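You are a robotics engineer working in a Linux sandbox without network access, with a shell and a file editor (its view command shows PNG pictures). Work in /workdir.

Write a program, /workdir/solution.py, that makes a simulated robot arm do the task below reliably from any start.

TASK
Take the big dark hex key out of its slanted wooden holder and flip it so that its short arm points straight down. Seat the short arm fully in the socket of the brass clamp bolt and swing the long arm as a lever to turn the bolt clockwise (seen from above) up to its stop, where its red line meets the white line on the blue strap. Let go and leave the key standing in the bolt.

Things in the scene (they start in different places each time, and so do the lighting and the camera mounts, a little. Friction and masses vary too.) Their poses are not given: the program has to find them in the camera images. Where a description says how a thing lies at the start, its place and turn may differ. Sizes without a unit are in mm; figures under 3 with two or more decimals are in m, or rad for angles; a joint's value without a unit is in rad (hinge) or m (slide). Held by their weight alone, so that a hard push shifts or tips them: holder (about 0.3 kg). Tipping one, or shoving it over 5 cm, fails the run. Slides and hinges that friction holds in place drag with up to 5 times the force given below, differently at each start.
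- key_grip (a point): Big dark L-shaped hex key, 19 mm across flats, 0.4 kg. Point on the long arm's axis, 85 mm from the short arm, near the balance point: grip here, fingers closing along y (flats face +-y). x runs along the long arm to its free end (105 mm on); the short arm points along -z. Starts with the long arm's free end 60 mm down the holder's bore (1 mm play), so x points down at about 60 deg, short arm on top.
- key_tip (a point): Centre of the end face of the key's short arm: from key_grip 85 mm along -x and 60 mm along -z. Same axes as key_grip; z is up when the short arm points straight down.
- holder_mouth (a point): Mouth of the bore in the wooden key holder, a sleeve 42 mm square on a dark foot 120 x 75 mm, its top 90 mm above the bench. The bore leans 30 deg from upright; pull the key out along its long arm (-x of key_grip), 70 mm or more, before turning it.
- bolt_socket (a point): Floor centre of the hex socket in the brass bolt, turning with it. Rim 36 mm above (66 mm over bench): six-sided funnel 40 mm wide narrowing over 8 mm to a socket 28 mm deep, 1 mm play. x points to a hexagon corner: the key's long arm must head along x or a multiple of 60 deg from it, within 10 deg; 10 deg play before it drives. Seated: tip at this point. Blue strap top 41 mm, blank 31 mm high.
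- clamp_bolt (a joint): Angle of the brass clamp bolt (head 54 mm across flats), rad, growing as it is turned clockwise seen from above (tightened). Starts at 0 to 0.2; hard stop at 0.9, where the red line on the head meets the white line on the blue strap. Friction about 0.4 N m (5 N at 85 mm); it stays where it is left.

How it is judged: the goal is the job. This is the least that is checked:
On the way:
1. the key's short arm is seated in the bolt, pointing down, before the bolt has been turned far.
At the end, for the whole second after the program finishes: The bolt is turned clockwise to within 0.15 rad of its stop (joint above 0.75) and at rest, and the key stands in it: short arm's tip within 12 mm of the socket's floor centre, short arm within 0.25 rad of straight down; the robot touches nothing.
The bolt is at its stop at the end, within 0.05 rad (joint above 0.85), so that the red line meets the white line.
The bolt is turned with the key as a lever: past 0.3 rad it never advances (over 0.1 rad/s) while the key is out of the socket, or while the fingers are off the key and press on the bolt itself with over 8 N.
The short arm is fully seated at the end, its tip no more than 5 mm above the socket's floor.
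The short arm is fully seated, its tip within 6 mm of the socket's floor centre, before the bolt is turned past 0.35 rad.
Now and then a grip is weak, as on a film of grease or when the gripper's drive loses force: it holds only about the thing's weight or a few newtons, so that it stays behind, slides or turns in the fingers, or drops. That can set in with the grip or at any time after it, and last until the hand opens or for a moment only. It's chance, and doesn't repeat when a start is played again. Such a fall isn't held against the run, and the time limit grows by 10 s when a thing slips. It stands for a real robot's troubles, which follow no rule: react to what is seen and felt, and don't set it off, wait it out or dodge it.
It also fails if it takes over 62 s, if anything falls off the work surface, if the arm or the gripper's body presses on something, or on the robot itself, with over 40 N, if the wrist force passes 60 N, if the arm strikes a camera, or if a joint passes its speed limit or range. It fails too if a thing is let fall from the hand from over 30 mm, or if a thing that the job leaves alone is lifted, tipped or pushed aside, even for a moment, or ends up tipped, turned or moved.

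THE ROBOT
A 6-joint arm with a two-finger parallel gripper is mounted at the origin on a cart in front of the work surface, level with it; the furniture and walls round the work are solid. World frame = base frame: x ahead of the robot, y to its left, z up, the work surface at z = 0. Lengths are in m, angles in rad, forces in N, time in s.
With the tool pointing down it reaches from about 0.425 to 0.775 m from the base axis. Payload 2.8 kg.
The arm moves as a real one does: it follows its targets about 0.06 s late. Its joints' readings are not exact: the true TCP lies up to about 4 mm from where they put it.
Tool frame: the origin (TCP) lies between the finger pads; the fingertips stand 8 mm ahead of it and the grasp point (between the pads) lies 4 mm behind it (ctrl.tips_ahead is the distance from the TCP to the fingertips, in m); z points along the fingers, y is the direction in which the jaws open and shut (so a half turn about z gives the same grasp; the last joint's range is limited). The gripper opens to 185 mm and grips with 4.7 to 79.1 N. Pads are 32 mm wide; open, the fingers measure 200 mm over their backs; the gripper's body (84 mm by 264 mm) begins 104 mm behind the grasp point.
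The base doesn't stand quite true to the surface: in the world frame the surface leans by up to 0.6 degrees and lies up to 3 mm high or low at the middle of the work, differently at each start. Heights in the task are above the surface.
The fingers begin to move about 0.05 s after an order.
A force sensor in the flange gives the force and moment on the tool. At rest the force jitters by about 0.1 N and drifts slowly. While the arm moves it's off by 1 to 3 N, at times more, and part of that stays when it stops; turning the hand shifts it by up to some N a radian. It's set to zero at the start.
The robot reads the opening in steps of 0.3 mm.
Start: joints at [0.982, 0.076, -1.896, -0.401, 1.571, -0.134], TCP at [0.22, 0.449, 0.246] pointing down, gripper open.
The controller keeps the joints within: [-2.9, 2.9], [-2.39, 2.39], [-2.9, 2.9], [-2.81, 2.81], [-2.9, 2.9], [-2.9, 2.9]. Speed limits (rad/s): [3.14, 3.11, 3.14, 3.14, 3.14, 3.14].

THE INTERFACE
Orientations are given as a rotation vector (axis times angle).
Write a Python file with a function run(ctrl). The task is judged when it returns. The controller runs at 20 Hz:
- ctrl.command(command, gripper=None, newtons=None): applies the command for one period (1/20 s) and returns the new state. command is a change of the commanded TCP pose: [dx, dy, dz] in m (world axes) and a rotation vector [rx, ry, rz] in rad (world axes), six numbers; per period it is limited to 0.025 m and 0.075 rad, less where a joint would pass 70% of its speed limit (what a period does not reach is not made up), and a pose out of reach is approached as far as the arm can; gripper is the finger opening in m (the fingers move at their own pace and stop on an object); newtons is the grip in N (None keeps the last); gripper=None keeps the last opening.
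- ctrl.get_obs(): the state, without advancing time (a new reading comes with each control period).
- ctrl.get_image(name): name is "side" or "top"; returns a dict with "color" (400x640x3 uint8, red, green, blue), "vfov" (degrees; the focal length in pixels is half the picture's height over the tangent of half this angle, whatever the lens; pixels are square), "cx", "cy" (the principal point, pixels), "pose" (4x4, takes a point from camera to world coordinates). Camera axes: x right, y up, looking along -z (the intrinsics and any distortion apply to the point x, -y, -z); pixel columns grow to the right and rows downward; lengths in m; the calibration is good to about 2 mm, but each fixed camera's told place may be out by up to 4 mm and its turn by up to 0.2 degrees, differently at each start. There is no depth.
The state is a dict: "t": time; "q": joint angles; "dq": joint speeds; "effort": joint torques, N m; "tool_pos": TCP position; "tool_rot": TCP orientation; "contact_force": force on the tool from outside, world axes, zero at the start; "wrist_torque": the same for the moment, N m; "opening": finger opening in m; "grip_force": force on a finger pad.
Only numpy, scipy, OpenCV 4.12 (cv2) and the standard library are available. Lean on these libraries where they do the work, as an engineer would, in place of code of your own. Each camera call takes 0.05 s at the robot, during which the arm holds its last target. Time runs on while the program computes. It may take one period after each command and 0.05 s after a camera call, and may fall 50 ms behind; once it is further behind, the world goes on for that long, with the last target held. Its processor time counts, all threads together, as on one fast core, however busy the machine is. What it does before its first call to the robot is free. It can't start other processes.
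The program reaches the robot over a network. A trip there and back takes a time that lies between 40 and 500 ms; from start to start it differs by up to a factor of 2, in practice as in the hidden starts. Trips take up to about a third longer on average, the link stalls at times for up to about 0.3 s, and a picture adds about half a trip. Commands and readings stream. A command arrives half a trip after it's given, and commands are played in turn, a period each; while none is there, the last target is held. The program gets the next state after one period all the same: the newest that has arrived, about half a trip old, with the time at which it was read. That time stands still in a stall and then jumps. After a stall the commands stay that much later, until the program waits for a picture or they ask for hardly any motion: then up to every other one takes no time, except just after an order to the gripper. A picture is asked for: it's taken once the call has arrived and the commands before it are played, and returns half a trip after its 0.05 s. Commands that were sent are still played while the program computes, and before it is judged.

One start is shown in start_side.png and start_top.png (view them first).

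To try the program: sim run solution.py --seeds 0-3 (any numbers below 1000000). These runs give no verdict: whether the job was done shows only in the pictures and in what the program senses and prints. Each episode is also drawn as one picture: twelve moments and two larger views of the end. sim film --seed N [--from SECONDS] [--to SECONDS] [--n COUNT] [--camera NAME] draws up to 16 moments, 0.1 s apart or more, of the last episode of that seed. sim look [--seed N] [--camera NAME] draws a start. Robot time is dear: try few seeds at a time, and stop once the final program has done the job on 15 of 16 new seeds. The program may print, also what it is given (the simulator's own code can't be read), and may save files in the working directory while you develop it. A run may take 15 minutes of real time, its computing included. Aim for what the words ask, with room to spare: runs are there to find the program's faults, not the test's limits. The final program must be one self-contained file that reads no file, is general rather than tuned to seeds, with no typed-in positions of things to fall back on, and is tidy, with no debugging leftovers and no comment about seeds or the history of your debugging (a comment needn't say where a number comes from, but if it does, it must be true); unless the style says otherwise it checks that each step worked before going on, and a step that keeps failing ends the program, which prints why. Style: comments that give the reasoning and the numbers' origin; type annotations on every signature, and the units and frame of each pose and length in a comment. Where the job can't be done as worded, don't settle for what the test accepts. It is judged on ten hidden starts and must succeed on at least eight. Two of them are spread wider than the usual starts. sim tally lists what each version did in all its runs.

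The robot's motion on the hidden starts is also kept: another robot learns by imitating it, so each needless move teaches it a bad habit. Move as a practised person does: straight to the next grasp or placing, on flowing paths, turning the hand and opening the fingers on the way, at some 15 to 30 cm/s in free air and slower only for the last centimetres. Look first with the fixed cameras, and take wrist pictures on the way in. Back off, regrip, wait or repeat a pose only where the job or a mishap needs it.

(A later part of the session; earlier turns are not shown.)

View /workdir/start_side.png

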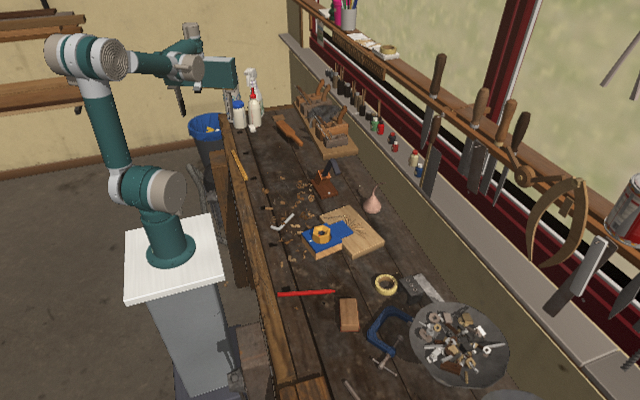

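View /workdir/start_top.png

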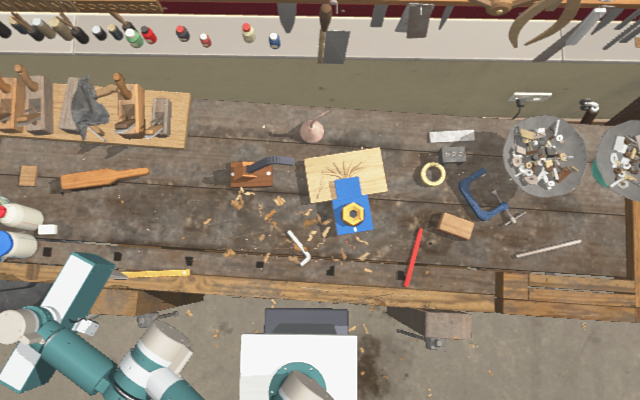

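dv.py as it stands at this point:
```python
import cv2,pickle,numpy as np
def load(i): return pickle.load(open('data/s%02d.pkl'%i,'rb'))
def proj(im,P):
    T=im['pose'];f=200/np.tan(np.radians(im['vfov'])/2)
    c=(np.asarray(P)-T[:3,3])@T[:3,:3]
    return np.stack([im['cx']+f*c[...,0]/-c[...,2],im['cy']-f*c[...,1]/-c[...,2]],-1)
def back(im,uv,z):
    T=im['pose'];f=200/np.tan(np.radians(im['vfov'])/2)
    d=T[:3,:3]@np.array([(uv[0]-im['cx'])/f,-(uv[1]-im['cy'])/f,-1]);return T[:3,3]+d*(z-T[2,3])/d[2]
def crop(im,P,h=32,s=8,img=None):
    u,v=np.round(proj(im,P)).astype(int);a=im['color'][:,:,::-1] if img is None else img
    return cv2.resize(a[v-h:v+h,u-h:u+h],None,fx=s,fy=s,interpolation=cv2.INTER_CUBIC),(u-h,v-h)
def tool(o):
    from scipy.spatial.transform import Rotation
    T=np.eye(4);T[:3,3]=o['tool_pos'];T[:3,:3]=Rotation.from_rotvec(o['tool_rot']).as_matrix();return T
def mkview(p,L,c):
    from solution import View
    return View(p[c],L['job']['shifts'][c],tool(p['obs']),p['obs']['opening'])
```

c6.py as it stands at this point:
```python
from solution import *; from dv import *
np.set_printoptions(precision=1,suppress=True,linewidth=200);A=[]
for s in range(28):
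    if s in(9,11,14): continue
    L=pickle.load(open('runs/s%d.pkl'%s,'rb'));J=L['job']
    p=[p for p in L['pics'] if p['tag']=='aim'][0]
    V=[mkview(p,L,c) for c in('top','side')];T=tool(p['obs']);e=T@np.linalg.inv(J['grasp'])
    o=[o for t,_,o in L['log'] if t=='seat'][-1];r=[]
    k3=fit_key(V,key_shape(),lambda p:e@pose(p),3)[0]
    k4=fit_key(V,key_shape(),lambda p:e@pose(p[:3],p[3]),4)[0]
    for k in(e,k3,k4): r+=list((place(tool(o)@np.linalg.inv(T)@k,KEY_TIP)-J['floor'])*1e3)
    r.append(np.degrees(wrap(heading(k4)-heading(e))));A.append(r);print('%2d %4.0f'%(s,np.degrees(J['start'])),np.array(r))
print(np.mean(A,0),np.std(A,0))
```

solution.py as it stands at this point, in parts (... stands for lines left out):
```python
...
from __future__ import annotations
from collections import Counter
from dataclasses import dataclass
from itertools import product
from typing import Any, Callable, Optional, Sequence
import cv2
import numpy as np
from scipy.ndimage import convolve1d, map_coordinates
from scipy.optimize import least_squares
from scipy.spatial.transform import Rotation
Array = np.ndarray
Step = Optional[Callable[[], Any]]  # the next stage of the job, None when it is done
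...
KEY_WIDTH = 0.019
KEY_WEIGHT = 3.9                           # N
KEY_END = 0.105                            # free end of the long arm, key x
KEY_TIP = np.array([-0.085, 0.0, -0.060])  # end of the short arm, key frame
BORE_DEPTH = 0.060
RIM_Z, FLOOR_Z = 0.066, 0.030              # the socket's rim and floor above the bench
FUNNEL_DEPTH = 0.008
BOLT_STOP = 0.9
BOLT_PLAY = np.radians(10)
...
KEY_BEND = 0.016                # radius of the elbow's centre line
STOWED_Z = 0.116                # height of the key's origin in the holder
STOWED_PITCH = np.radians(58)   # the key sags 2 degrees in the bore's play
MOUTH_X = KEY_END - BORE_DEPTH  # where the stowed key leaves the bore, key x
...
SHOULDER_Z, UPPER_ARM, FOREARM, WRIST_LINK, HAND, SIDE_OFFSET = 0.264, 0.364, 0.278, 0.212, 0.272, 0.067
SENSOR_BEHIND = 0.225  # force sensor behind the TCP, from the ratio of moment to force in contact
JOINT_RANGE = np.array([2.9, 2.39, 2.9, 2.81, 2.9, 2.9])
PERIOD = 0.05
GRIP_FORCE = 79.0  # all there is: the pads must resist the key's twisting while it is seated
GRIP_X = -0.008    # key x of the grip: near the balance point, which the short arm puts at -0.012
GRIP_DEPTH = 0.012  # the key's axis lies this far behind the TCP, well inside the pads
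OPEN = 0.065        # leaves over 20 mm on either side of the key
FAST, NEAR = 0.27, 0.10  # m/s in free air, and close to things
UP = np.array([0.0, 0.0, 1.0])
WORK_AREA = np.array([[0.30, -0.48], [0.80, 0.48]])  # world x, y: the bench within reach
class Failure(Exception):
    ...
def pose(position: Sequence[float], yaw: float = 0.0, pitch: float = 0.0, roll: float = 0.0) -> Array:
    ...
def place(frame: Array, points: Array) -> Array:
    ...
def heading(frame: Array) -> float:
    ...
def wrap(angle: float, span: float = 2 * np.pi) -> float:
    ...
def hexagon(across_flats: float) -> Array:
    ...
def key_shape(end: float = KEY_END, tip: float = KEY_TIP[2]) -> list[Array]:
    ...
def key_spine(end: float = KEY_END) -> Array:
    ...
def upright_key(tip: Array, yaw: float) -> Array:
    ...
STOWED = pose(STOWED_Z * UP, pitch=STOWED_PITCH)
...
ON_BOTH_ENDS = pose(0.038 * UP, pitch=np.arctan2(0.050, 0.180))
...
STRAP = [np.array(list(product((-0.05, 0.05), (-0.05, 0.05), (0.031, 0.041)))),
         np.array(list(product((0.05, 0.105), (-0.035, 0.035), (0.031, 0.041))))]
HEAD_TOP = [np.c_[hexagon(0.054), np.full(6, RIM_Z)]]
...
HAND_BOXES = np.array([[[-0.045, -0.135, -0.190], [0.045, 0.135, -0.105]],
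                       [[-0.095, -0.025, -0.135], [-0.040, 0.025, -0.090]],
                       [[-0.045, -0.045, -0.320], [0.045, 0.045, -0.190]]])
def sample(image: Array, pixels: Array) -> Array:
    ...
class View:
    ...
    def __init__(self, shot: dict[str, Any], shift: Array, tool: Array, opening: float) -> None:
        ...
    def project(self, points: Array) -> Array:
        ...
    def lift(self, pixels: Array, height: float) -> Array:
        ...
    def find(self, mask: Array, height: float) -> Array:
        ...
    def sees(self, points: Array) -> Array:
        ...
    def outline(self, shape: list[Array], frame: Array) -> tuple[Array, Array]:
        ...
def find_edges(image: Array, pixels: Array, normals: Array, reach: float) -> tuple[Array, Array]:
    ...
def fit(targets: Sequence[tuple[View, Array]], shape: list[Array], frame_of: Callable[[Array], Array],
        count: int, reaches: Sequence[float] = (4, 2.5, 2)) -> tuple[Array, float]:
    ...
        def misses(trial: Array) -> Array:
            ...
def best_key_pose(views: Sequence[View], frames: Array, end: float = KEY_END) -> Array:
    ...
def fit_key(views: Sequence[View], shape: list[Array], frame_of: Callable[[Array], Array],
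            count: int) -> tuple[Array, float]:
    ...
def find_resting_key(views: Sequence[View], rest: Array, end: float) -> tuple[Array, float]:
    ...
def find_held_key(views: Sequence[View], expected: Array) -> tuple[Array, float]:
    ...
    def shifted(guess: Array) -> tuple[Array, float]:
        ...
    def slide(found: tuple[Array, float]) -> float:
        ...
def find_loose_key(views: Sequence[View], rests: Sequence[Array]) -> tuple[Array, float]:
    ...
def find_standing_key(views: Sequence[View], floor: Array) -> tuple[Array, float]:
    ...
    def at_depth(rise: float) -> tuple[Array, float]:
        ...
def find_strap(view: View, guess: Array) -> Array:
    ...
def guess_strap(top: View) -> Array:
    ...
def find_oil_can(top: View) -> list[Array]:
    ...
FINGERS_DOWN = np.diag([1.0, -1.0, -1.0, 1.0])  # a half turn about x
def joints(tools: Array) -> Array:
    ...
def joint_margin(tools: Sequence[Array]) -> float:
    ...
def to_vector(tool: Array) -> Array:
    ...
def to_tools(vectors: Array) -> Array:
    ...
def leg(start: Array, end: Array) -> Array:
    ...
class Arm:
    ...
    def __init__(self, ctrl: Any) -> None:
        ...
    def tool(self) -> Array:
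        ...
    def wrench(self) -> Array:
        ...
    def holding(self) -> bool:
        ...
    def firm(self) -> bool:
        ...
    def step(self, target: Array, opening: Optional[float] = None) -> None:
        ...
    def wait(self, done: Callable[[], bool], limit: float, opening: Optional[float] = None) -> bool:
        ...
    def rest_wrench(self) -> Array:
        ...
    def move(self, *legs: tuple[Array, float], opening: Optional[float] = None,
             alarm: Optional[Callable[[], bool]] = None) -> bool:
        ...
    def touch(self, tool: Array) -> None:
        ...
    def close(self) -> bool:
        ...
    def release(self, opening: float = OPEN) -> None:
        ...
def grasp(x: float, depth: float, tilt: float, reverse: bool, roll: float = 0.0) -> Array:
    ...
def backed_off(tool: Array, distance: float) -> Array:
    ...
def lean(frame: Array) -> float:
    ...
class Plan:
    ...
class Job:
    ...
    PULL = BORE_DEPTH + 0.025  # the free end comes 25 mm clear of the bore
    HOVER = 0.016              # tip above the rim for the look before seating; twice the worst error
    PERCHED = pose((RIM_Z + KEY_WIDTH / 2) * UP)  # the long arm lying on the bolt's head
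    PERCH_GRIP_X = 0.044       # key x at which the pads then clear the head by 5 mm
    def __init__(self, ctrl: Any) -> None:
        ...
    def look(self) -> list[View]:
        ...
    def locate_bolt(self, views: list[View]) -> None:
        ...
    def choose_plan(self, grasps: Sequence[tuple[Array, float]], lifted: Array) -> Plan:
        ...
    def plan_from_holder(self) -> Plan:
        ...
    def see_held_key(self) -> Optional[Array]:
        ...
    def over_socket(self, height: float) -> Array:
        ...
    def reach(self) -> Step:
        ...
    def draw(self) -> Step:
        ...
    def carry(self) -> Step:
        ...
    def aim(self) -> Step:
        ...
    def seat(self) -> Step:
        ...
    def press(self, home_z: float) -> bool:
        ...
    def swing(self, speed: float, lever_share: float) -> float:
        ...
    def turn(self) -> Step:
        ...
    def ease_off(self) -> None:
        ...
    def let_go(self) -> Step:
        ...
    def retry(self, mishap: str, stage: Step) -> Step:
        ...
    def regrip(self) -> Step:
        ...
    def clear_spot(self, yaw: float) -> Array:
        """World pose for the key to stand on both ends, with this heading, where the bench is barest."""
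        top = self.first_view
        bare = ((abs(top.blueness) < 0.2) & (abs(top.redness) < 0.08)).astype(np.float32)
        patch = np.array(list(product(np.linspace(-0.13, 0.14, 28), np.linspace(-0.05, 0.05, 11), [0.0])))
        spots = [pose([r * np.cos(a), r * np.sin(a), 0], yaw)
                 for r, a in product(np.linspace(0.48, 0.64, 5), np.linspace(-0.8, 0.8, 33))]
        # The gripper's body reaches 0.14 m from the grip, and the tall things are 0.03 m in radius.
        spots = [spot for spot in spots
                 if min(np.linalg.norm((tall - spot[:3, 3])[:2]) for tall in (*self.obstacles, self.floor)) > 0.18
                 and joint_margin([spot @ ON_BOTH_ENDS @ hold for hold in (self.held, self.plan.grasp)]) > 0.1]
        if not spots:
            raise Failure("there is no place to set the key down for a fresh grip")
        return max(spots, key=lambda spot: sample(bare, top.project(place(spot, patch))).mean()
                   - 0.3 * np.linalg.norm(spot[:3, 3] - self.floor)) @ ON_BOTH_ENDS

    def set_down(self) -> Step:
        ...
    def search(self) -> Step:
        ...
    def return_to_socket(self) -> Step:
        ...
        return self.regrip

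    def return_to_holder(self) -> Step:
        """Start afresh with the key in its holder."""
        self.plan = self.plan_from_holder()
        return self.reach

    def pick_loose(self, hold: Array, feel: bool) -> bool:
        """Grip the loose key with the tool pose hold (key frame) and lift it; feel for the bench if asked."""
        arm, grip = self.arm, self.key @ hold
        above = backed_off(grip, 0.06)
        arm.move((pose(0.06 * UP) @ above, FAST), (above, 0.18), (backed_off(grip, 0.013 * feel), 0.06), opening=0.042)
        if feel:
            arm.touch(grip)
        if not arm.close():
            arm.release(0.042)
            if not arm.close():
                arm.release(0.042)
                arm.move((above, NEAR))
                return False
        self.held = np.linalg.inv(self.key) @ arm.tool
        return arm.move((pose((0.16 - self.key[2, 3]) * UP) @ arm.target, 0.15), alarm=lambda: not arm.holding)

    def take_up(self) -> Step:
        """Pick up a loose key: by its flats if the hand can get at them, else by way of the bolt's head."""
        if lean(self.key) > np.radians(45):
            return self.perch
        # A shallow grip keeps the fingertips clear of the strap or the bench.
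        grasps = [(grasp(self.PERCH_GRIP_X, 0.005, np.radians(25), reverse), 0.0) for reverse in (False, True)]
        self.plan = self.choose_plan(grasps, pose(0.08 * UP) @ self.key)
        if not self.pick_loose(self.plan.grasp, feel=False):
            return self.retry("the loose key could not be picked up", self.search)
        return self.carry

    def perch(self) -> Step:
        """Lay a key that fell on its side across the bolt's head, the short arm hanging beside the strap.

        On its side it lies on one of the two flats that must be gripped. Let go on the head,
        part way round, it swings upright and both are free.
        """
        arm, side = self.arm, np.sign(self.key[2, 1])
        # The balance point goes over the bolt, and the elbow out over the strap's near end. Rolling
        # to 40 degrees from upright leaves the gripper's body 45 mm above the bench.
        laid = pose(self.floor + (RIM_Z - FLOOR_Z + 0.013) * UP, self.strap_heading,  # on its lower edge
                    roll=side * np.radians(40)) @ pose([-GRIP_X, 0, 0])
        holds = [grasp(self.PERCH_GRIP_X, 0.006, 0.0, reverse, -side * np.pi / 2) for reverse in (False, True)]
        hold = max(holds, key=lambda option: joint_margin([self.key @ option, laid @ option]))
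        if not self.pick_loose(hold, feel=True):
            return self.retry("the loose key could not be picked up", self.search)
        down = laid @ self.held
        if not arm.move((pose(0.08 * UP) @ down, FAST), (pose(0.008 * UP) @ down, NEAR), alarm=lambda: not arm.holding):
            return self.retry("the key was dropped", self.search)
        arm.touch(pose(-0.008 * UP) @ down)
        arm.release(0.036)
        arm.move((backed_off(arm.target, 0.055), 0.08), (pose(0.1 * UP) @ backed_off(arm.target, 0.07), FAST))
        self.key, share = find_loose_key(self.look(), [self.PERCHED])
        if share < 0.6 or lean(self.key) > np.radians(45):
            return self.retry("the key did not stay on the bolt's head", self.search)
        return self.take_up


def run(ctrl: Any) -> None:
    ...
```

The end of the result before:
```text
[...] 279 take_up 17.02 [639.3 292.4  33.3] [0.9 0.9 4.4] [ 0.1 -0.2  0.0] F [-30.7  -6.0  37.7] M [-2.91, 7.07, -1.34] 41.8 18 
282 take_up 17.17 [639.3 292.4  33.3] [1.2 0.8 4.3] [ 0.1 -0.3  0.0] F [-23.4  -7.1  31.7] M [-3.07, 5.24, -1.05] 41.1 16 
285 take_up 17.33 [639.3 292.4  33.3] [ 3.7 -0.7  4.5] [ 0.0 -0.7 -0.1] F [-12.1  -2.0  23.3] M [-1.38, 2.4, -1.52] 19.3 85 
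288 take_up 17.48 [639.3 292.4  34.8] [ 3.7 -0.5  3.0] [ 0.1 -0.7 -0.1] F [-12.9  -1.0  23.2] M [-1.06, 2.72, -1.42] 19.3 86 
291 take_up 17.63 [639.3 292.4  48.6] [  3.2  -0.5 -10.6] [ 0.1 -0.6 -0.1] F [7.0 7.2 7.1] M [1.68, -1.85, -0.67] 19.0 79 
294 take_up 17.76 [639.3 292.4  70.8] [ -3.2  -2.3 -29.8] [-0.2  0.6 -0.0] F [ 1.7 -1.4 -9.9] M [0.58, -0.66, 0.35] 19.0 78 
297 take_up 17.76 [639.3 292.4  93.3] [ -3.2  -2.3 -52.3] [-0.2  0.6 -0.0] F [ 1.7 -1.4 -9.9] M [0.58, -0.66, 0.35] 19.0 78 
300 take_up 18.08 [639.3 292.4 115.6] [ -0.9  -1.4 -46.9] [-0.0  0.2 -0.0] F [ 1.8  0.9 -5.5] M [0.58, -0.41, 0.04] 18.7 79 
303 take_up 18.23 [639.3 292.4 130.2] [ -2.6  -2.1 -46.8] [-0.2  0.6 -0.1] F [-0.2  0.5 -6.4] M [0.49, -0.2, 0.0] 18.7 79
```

```bash
cd /workdir; python3 - <<'E'
s=open('solution.py').read()
def rep(a,b):
    global s
    assert s.count(a)==1,(a,s.count(a));s=s.replace(a,b)
rep("def pick_loose(self, hold: Array, feel: bool)","def pick_loose(self, hold: Array)")
rep("and lift it; feel for the bench if asked.","and lift it, feeling for what it lies on.")
rep('''(backed_off(grip, 0.013 * feel), 0.06), opening=0.042)
        if feel:
            arm.touch(grip)
''','''(backed_off(grip, 0.014), 0.08), opening=0.042)
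        arm.touch(grip)
''')
rep("self.plan.grasp, feel=False)","self.plan.grasp)");rep("hold, feel=True)","hold)")
open('solution.py','w').write(s)
E
cat > c7.py <<'E'
from solution import *; from dv import *
np.set_printoptions(precision=1,suppress=True,linewidth=200);tiles=[]
for s in range(28):
    L=pickle.load(open('runs/s%d.pkl'%s,'rb'));J=L['job']
    a=L['pics'][0];b=L['pics'][2];P=place(J['key'],[.11,0,0])
    D=[o for t,_,o in L['log'] if t=='draw'];i=[k for k,o in enumerate(D) if o['grip_force']>40][0]
    F=np.array([o['contact_force'] for o in D]);Q=np.array([o['q'] for t,_,o in L['log']])
    print(s,'pull Fz min rel end %.1f'%(np.convolve(F[i:,2],np.ones(3)/3,'valid').min()-F[-1,2]),'Fxy max %.1f'%np.linalg.norm(F[i:,:2]-F[i-4,:2],axis=1).max(),'q3 min %.2f'%Q[:,2].min())
    if s in(0,2,6,17,20,12,11,27):
        for c in('top','side'):
            x,y=crop(a[c],P,30,8)[0],crop(b[c],P,30,8)[0];g=lambda z:cv2.cvtColor(z,cv2.COLOR_BGR2GRAY)
            tiles.append(np.clip(cv2.merge([g(x),g(x),g(y)]).astype(int)*1.7,0,255).astype('uint8'))
cv2.imwrite('z.png',cv2.vconcat([cv2.hconcat(tiles[i:i+4]) for i in range(0,len(tiles),4)]))
E
python3 c7.py
cat > c8.py <<'E'
from solution import *; from dv import *
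import collections
np.set_printoptions(precision=2,suppress=True,linewidth=200)
o=pickle.load(open('runs/s16.pkl','rb'))['log'][0][2];rng=np.random.default_rng(0);C=collections.Counter();M=[]
class Ct:
    def get_obs(s): return o
    def command(s,*a,**k): return o
for i in range(300):
    sg=rng.choice([-1,1])
    while 1:
        b=np.array([rng.uniform(.36,.62),sg*rng.uniform(.03,.28),.03]);h=np.array([rng.uniform(.36,.63),-sg*rng.uniform(.05,.34),0])
        k=pose(h,np.radians(rng.uniform(50,135)))@STOWED;m=place(k,[MOUTH_X,0,0])
        if np.hypot(*b[:2])>.41 and np.hypot(*h[:2])>.41 and np.hypot(*(b-m)[:2])>.21:break
    j=Job.__new__(Job);j.arm=Arm(Ct());j.floor=b;j.key=k;j.obstacles=[m,np.array([.724,-.025,0])];j.strap_heading=rng.uniform(-.5,.5);j.bolt_angle=rng.uniform(0,.2)
    T=[];st=j.arm.step;j.arm.step=lambda t,op=None:(T.append(t),st(t,op))
    try:
        j.plan=j.plan_from_holder();j.held=j.plan.grasp;j.reach();j.arm.move((k@pose([-.085,0,0])@j.held,.13));j.arm.move((j.over_socket(.05),FAST),(j.over_socket(.016),.1))
        T+=[upright_key(b,y)@j.held for y in(j.plan.start,j.plan.stop)];q=joints(np.array(T))
        M.append([q[:,2].min(),abs(np.diff(q[:-2],axis=0)).max()*20,len(T)/20]);C['rev' if j.held[0,0]<0 else 'ok']+=1
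        if M[-1][0]<-2.72:print('fold',M[-1][0],np.argmin(q[:,2])/len(q),b,h,np.degrees([heading(k),j.plan.start]))
    except Failure as e: C[str(e)]+=1;print(e,b,h,np.degrees([heading(k),j.strap_heading]))
print(C,np.min(M,0),np.max(M,0))
E
python3 c8.py
```

View /workdir/z.png

```text
0 pull Fz min rel end -3.2 Fxy max 1.5 q3 min -2.42
1 pull Fz min rel end -3.3 Fxy max 5.1 q3 min -2.34
2 pull Fz min rel end -3.2 Fxy max 3.4 q3 min -2.24
3 pull Fz min rel end -4.5 Fxy max 2.7 q3 min -2.39
4 pull Fz min rel end -1.6 Fxy max 3.9 q3 min -2.29
5 pull Fz min rel end -2.8 Fxy max 2.7 q3 min -2.43
6 pull Fz min rel end -3.1 Fxy max 5.2 q3 min -2.31
7 pull Fz min rel end -2.1 Fxy max 3.6 q3 min -2.48
8 pull Fz min rel end -0.8 Fxy max 2.7 q3 min -1.93
9 pull Fz min rel end -3.1 Fxy max 2.5 q3 min -2.33
10 pull Fz min rel end -2.4 Fxy max 3.1 q3 min -2.39
11 pull Fz min rel end -2.1 Fxy max 3.6 q3 min -2.52
12 pull Fz min rel end -2.8 Fxy max 3.0 q3 min -2.01
13 pull Fz min rel end -2.5 Fxy max 3.5 q3 min -2.59
14 pull Fz min rel end -3.0 Fxy max 3.8 q3 min -2.45
15 pull Fz min rel end -0.9 Fxy max 3.7 q3 min -2.46
16 pull Fz min rel end -2.1 Fxy max 2.2 q3 min -2.16
17 pull Fz min rel end -3.6 Fxy max 3.1 q3 min -2.38
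18 pull Fz min rel end -1.4 Fxy max 2.5 q3 min -2.58
19 pull Fz min rel end -2.3 Fxy max 2.3 q3 min -2.55
20 pull Fz min rel end -3.1 Fxy max 7.0 q3 min -2.60
21 pull Fz min rel end -2.5 Fxy max 3.1 q3 min -2.59
22 pull Fz min rel end 0.8 Fxy max 2.9 q3 min -2.34
23 pull Fz min rel end -2.2 Fxy max 3.0 q3 min -2.26
24 pull Fz min rel end -1.8 Fxy max 3.1 q3 min -2.47
25 pull Fz min rel end -3.2 Fxy max 3.3 q3 min -2.35
26 pull Fz min rel end -4.1 Fxy max 2.0 q3 min -2.40
27 pull Fz min rel end -2.8 Fxy max 3.3 q3 min -2.53
fold -2.749039726457145 0.43448275862068964 [0.43 0.04 0.03] [ 0.36 -0.29  0.  ] [127.58 117.75]
the way to the next pose leaves the arm's range [ 0.47 -0.15  0.03] [0.62 0.27 0.  ] [ 76.25 -13.19]
fold -2.777796628669691 0.39855072463768115 [0.53 0.21 0.03] [ 0.41 -0.16  0.  ] [127.37 116.89]
fold -2.7661929869176216 0.35526315789473684 [0.47 0.16 0.03] [ 0.41 -0.28  0.  ] [123.82 103.64]
the way to the next pose leaves the arm's range [ 0.41 -0.04  0.03] [0.63 0.29 0.  ] [60.51 19.94]
fold -2.8017388393169864 0.4117647058823529 [0.58 0.24 0.03] [ 0.39 -0.13  0.  ] [117.16 106.25]
the way to the next pose leaves the arm's range [ 0.37 -0.22  0.03] [0.57 0.33 0.  ] [53.04 17.92]
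fold -2.844826256058294 0.3925925925925926 [0.41 0.25 0.03] [ 0.4  -0.14  0.  ] [133.61 144.46]
the way to the next pose leaves the arm's range [ 0.44 -0.04  0.03] [0.61 0.22 0.  ] [53.74 15.81]
fold -2.7316647723862784 0.359375 [0.41 0.08 0.03] [ 0.46 -0.15  0.  ] [129.99 116.05]
the way to the next pose leaves the arm's range [ 0.58 -0.22  0.03] [0.62 0.27 0.  ] [59.78 25.21]
fold -2.7515751755748292 0.35374149659863946 [0.48 0.14 0.03] [ 0.42 -0.26  0.  ] [122.39 106.75]
the way to the next pose leaves the arm's range [ 0.61 -0.13  0.03] [0.52 0.32 0.  ] [53.84 27.28]
fold -2.8192551216226747 0.40875912408759124 [0.6  0.14 0.03] [ 0.38 -0.18  0.  ] [121.5   98.43]
Counter({'ok': 271, 'rev': 23, "the way to the next pose leaves the arm's range": 6}) [-2.84  0.59  4.45] [-1.9   1.72  8.45]
```

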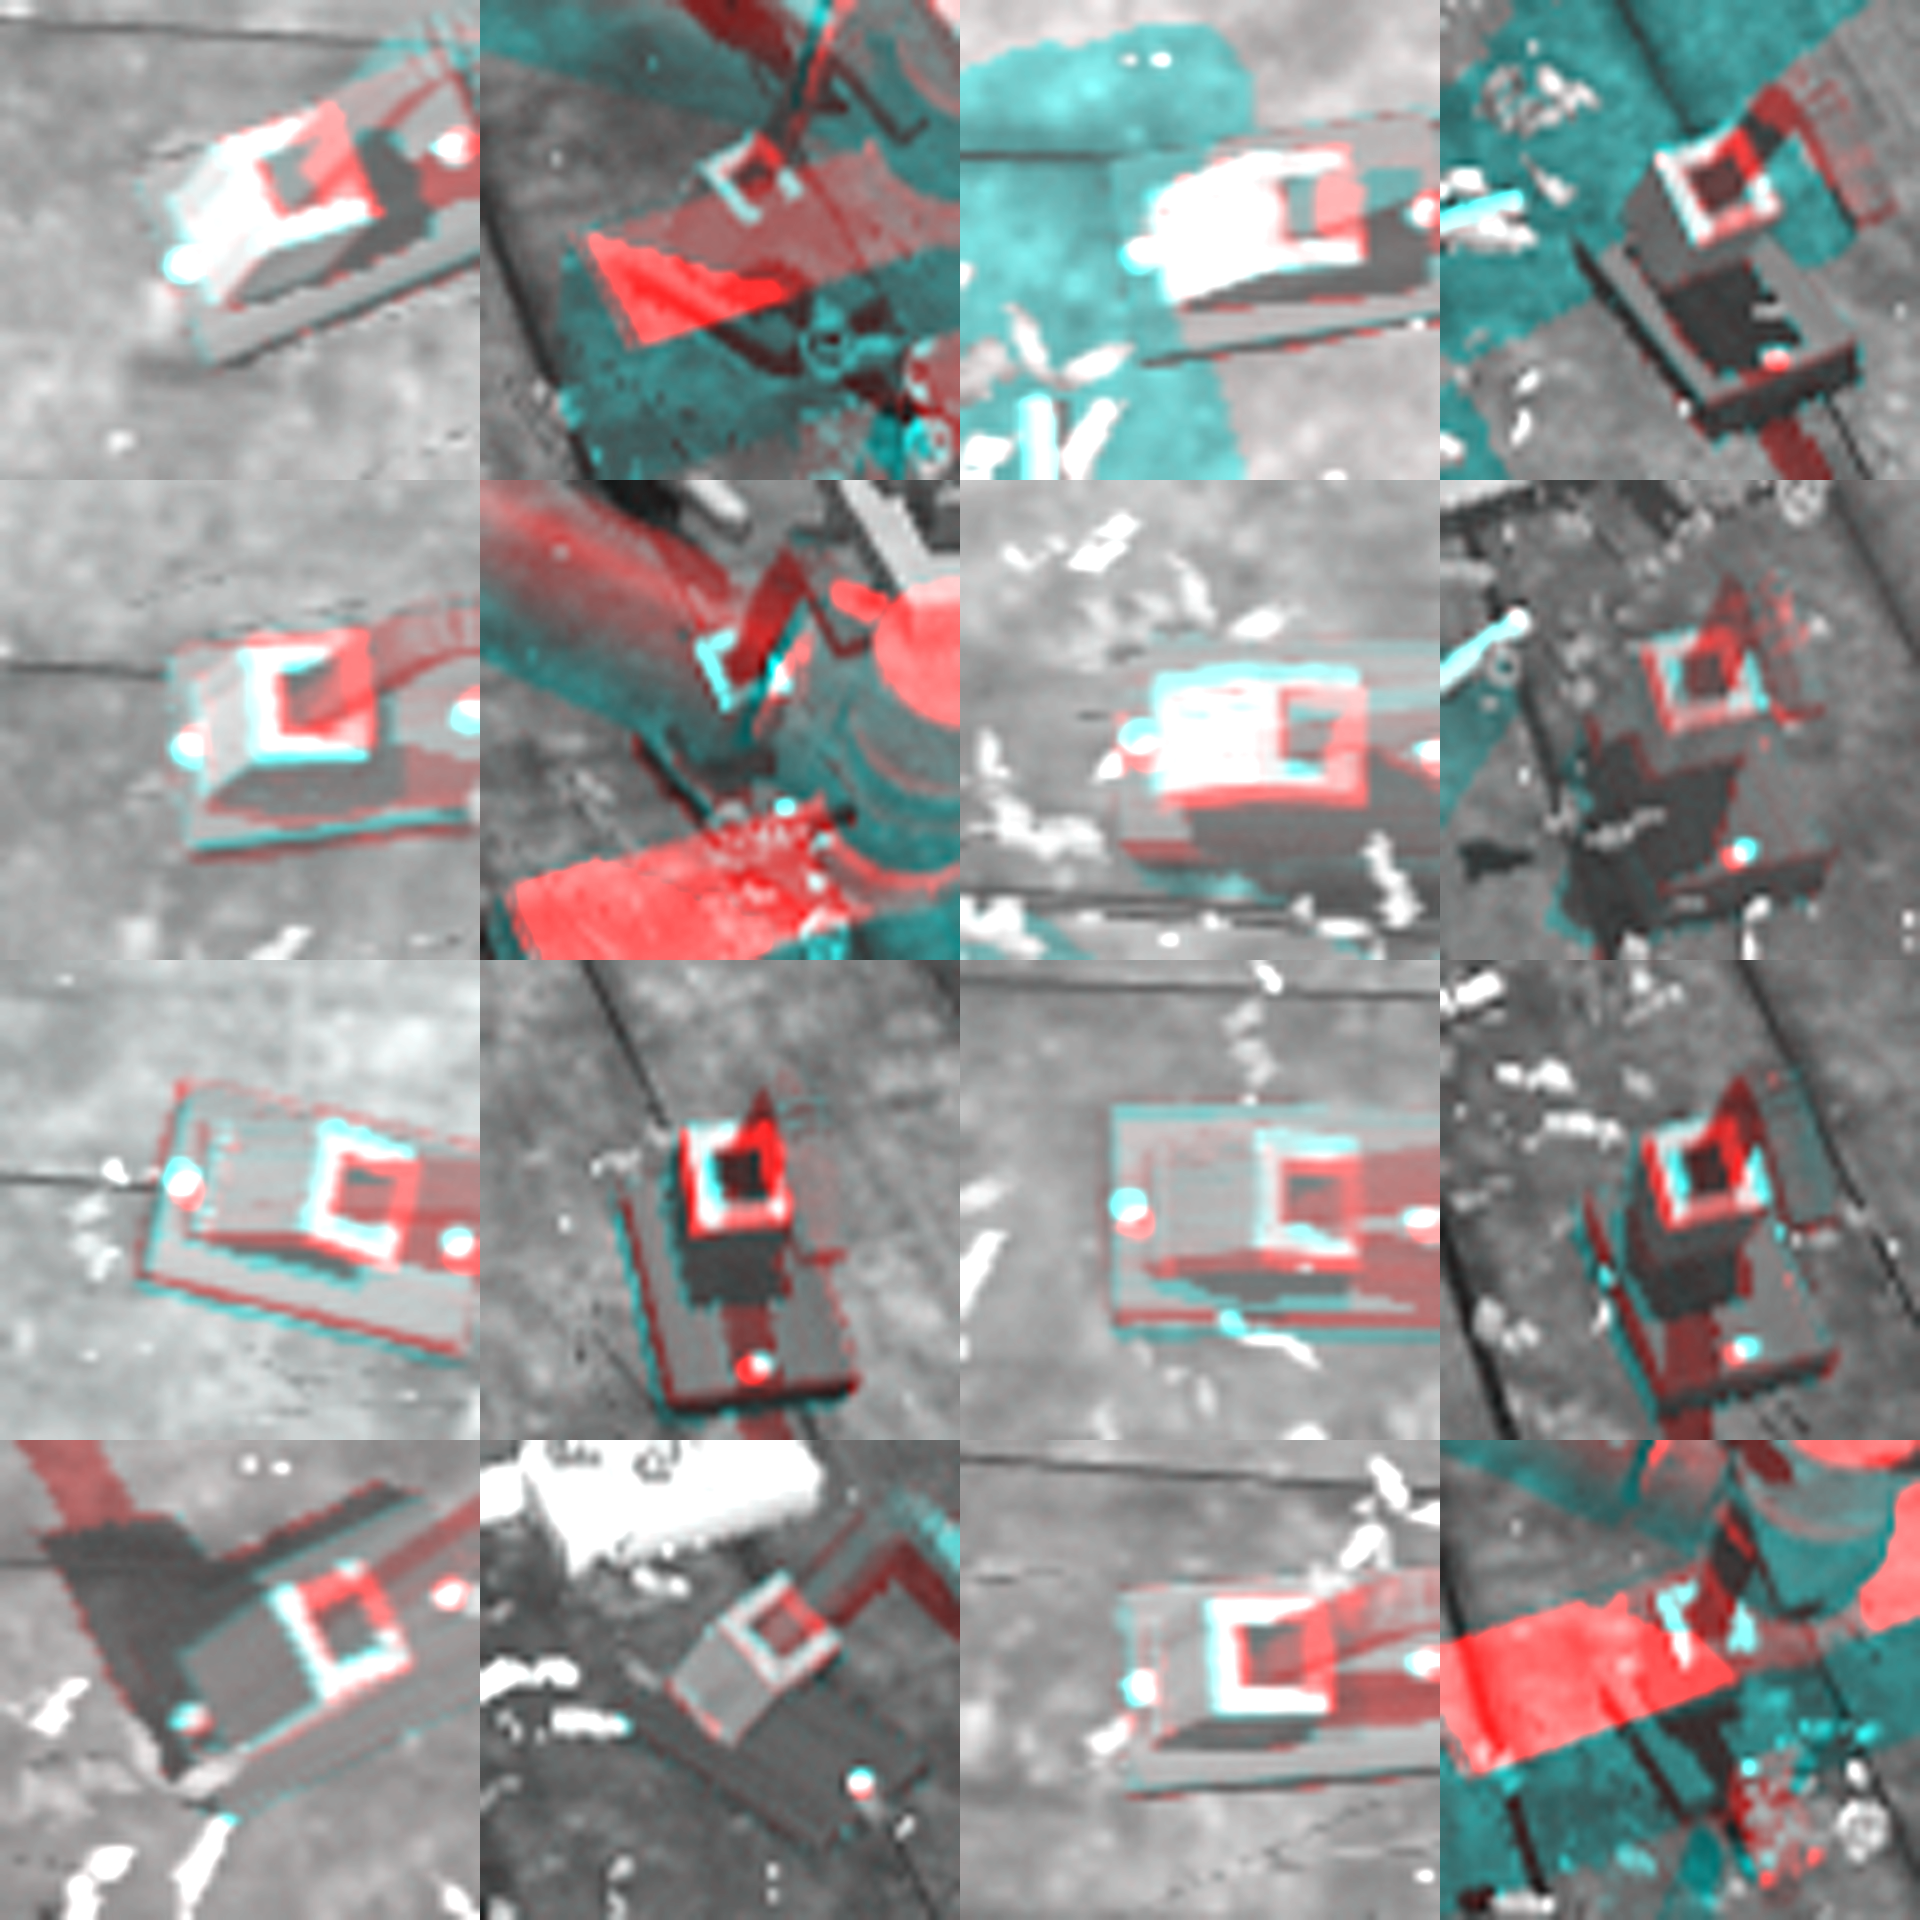

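```bash
cd /workdir; python3 - <<'E'
from dv import *
d=load(1);r=[]
for c in('top','side'):
    row=[]
    for P in([.68,.4,.05],[.66,-.36,.03]):
        a,o=crop(d[c],P,55,8)
        for x in np.arange(.55,.81,.05):
            for y in np.arange(.3,.51,.05):
                q=proj(d[c],[x,y*np.sign(P[1]),.075]);q=tuple(np.round((q-o+.5)*8).astype(int).tolist());cv2.circle(a,q,3,(0,255,0),-1)
                if c=='top' or x>.64:cv2.putText(a,'%.0f,%.0f'%(x*100,y*100),q,0,.45,(0,255,255),1)
        row.append(a)
    r.append(cv2.hconcat(row))
cv2.imwrite('z.png',cv2.vconcat(r))
E
```

View /workdir/z.png

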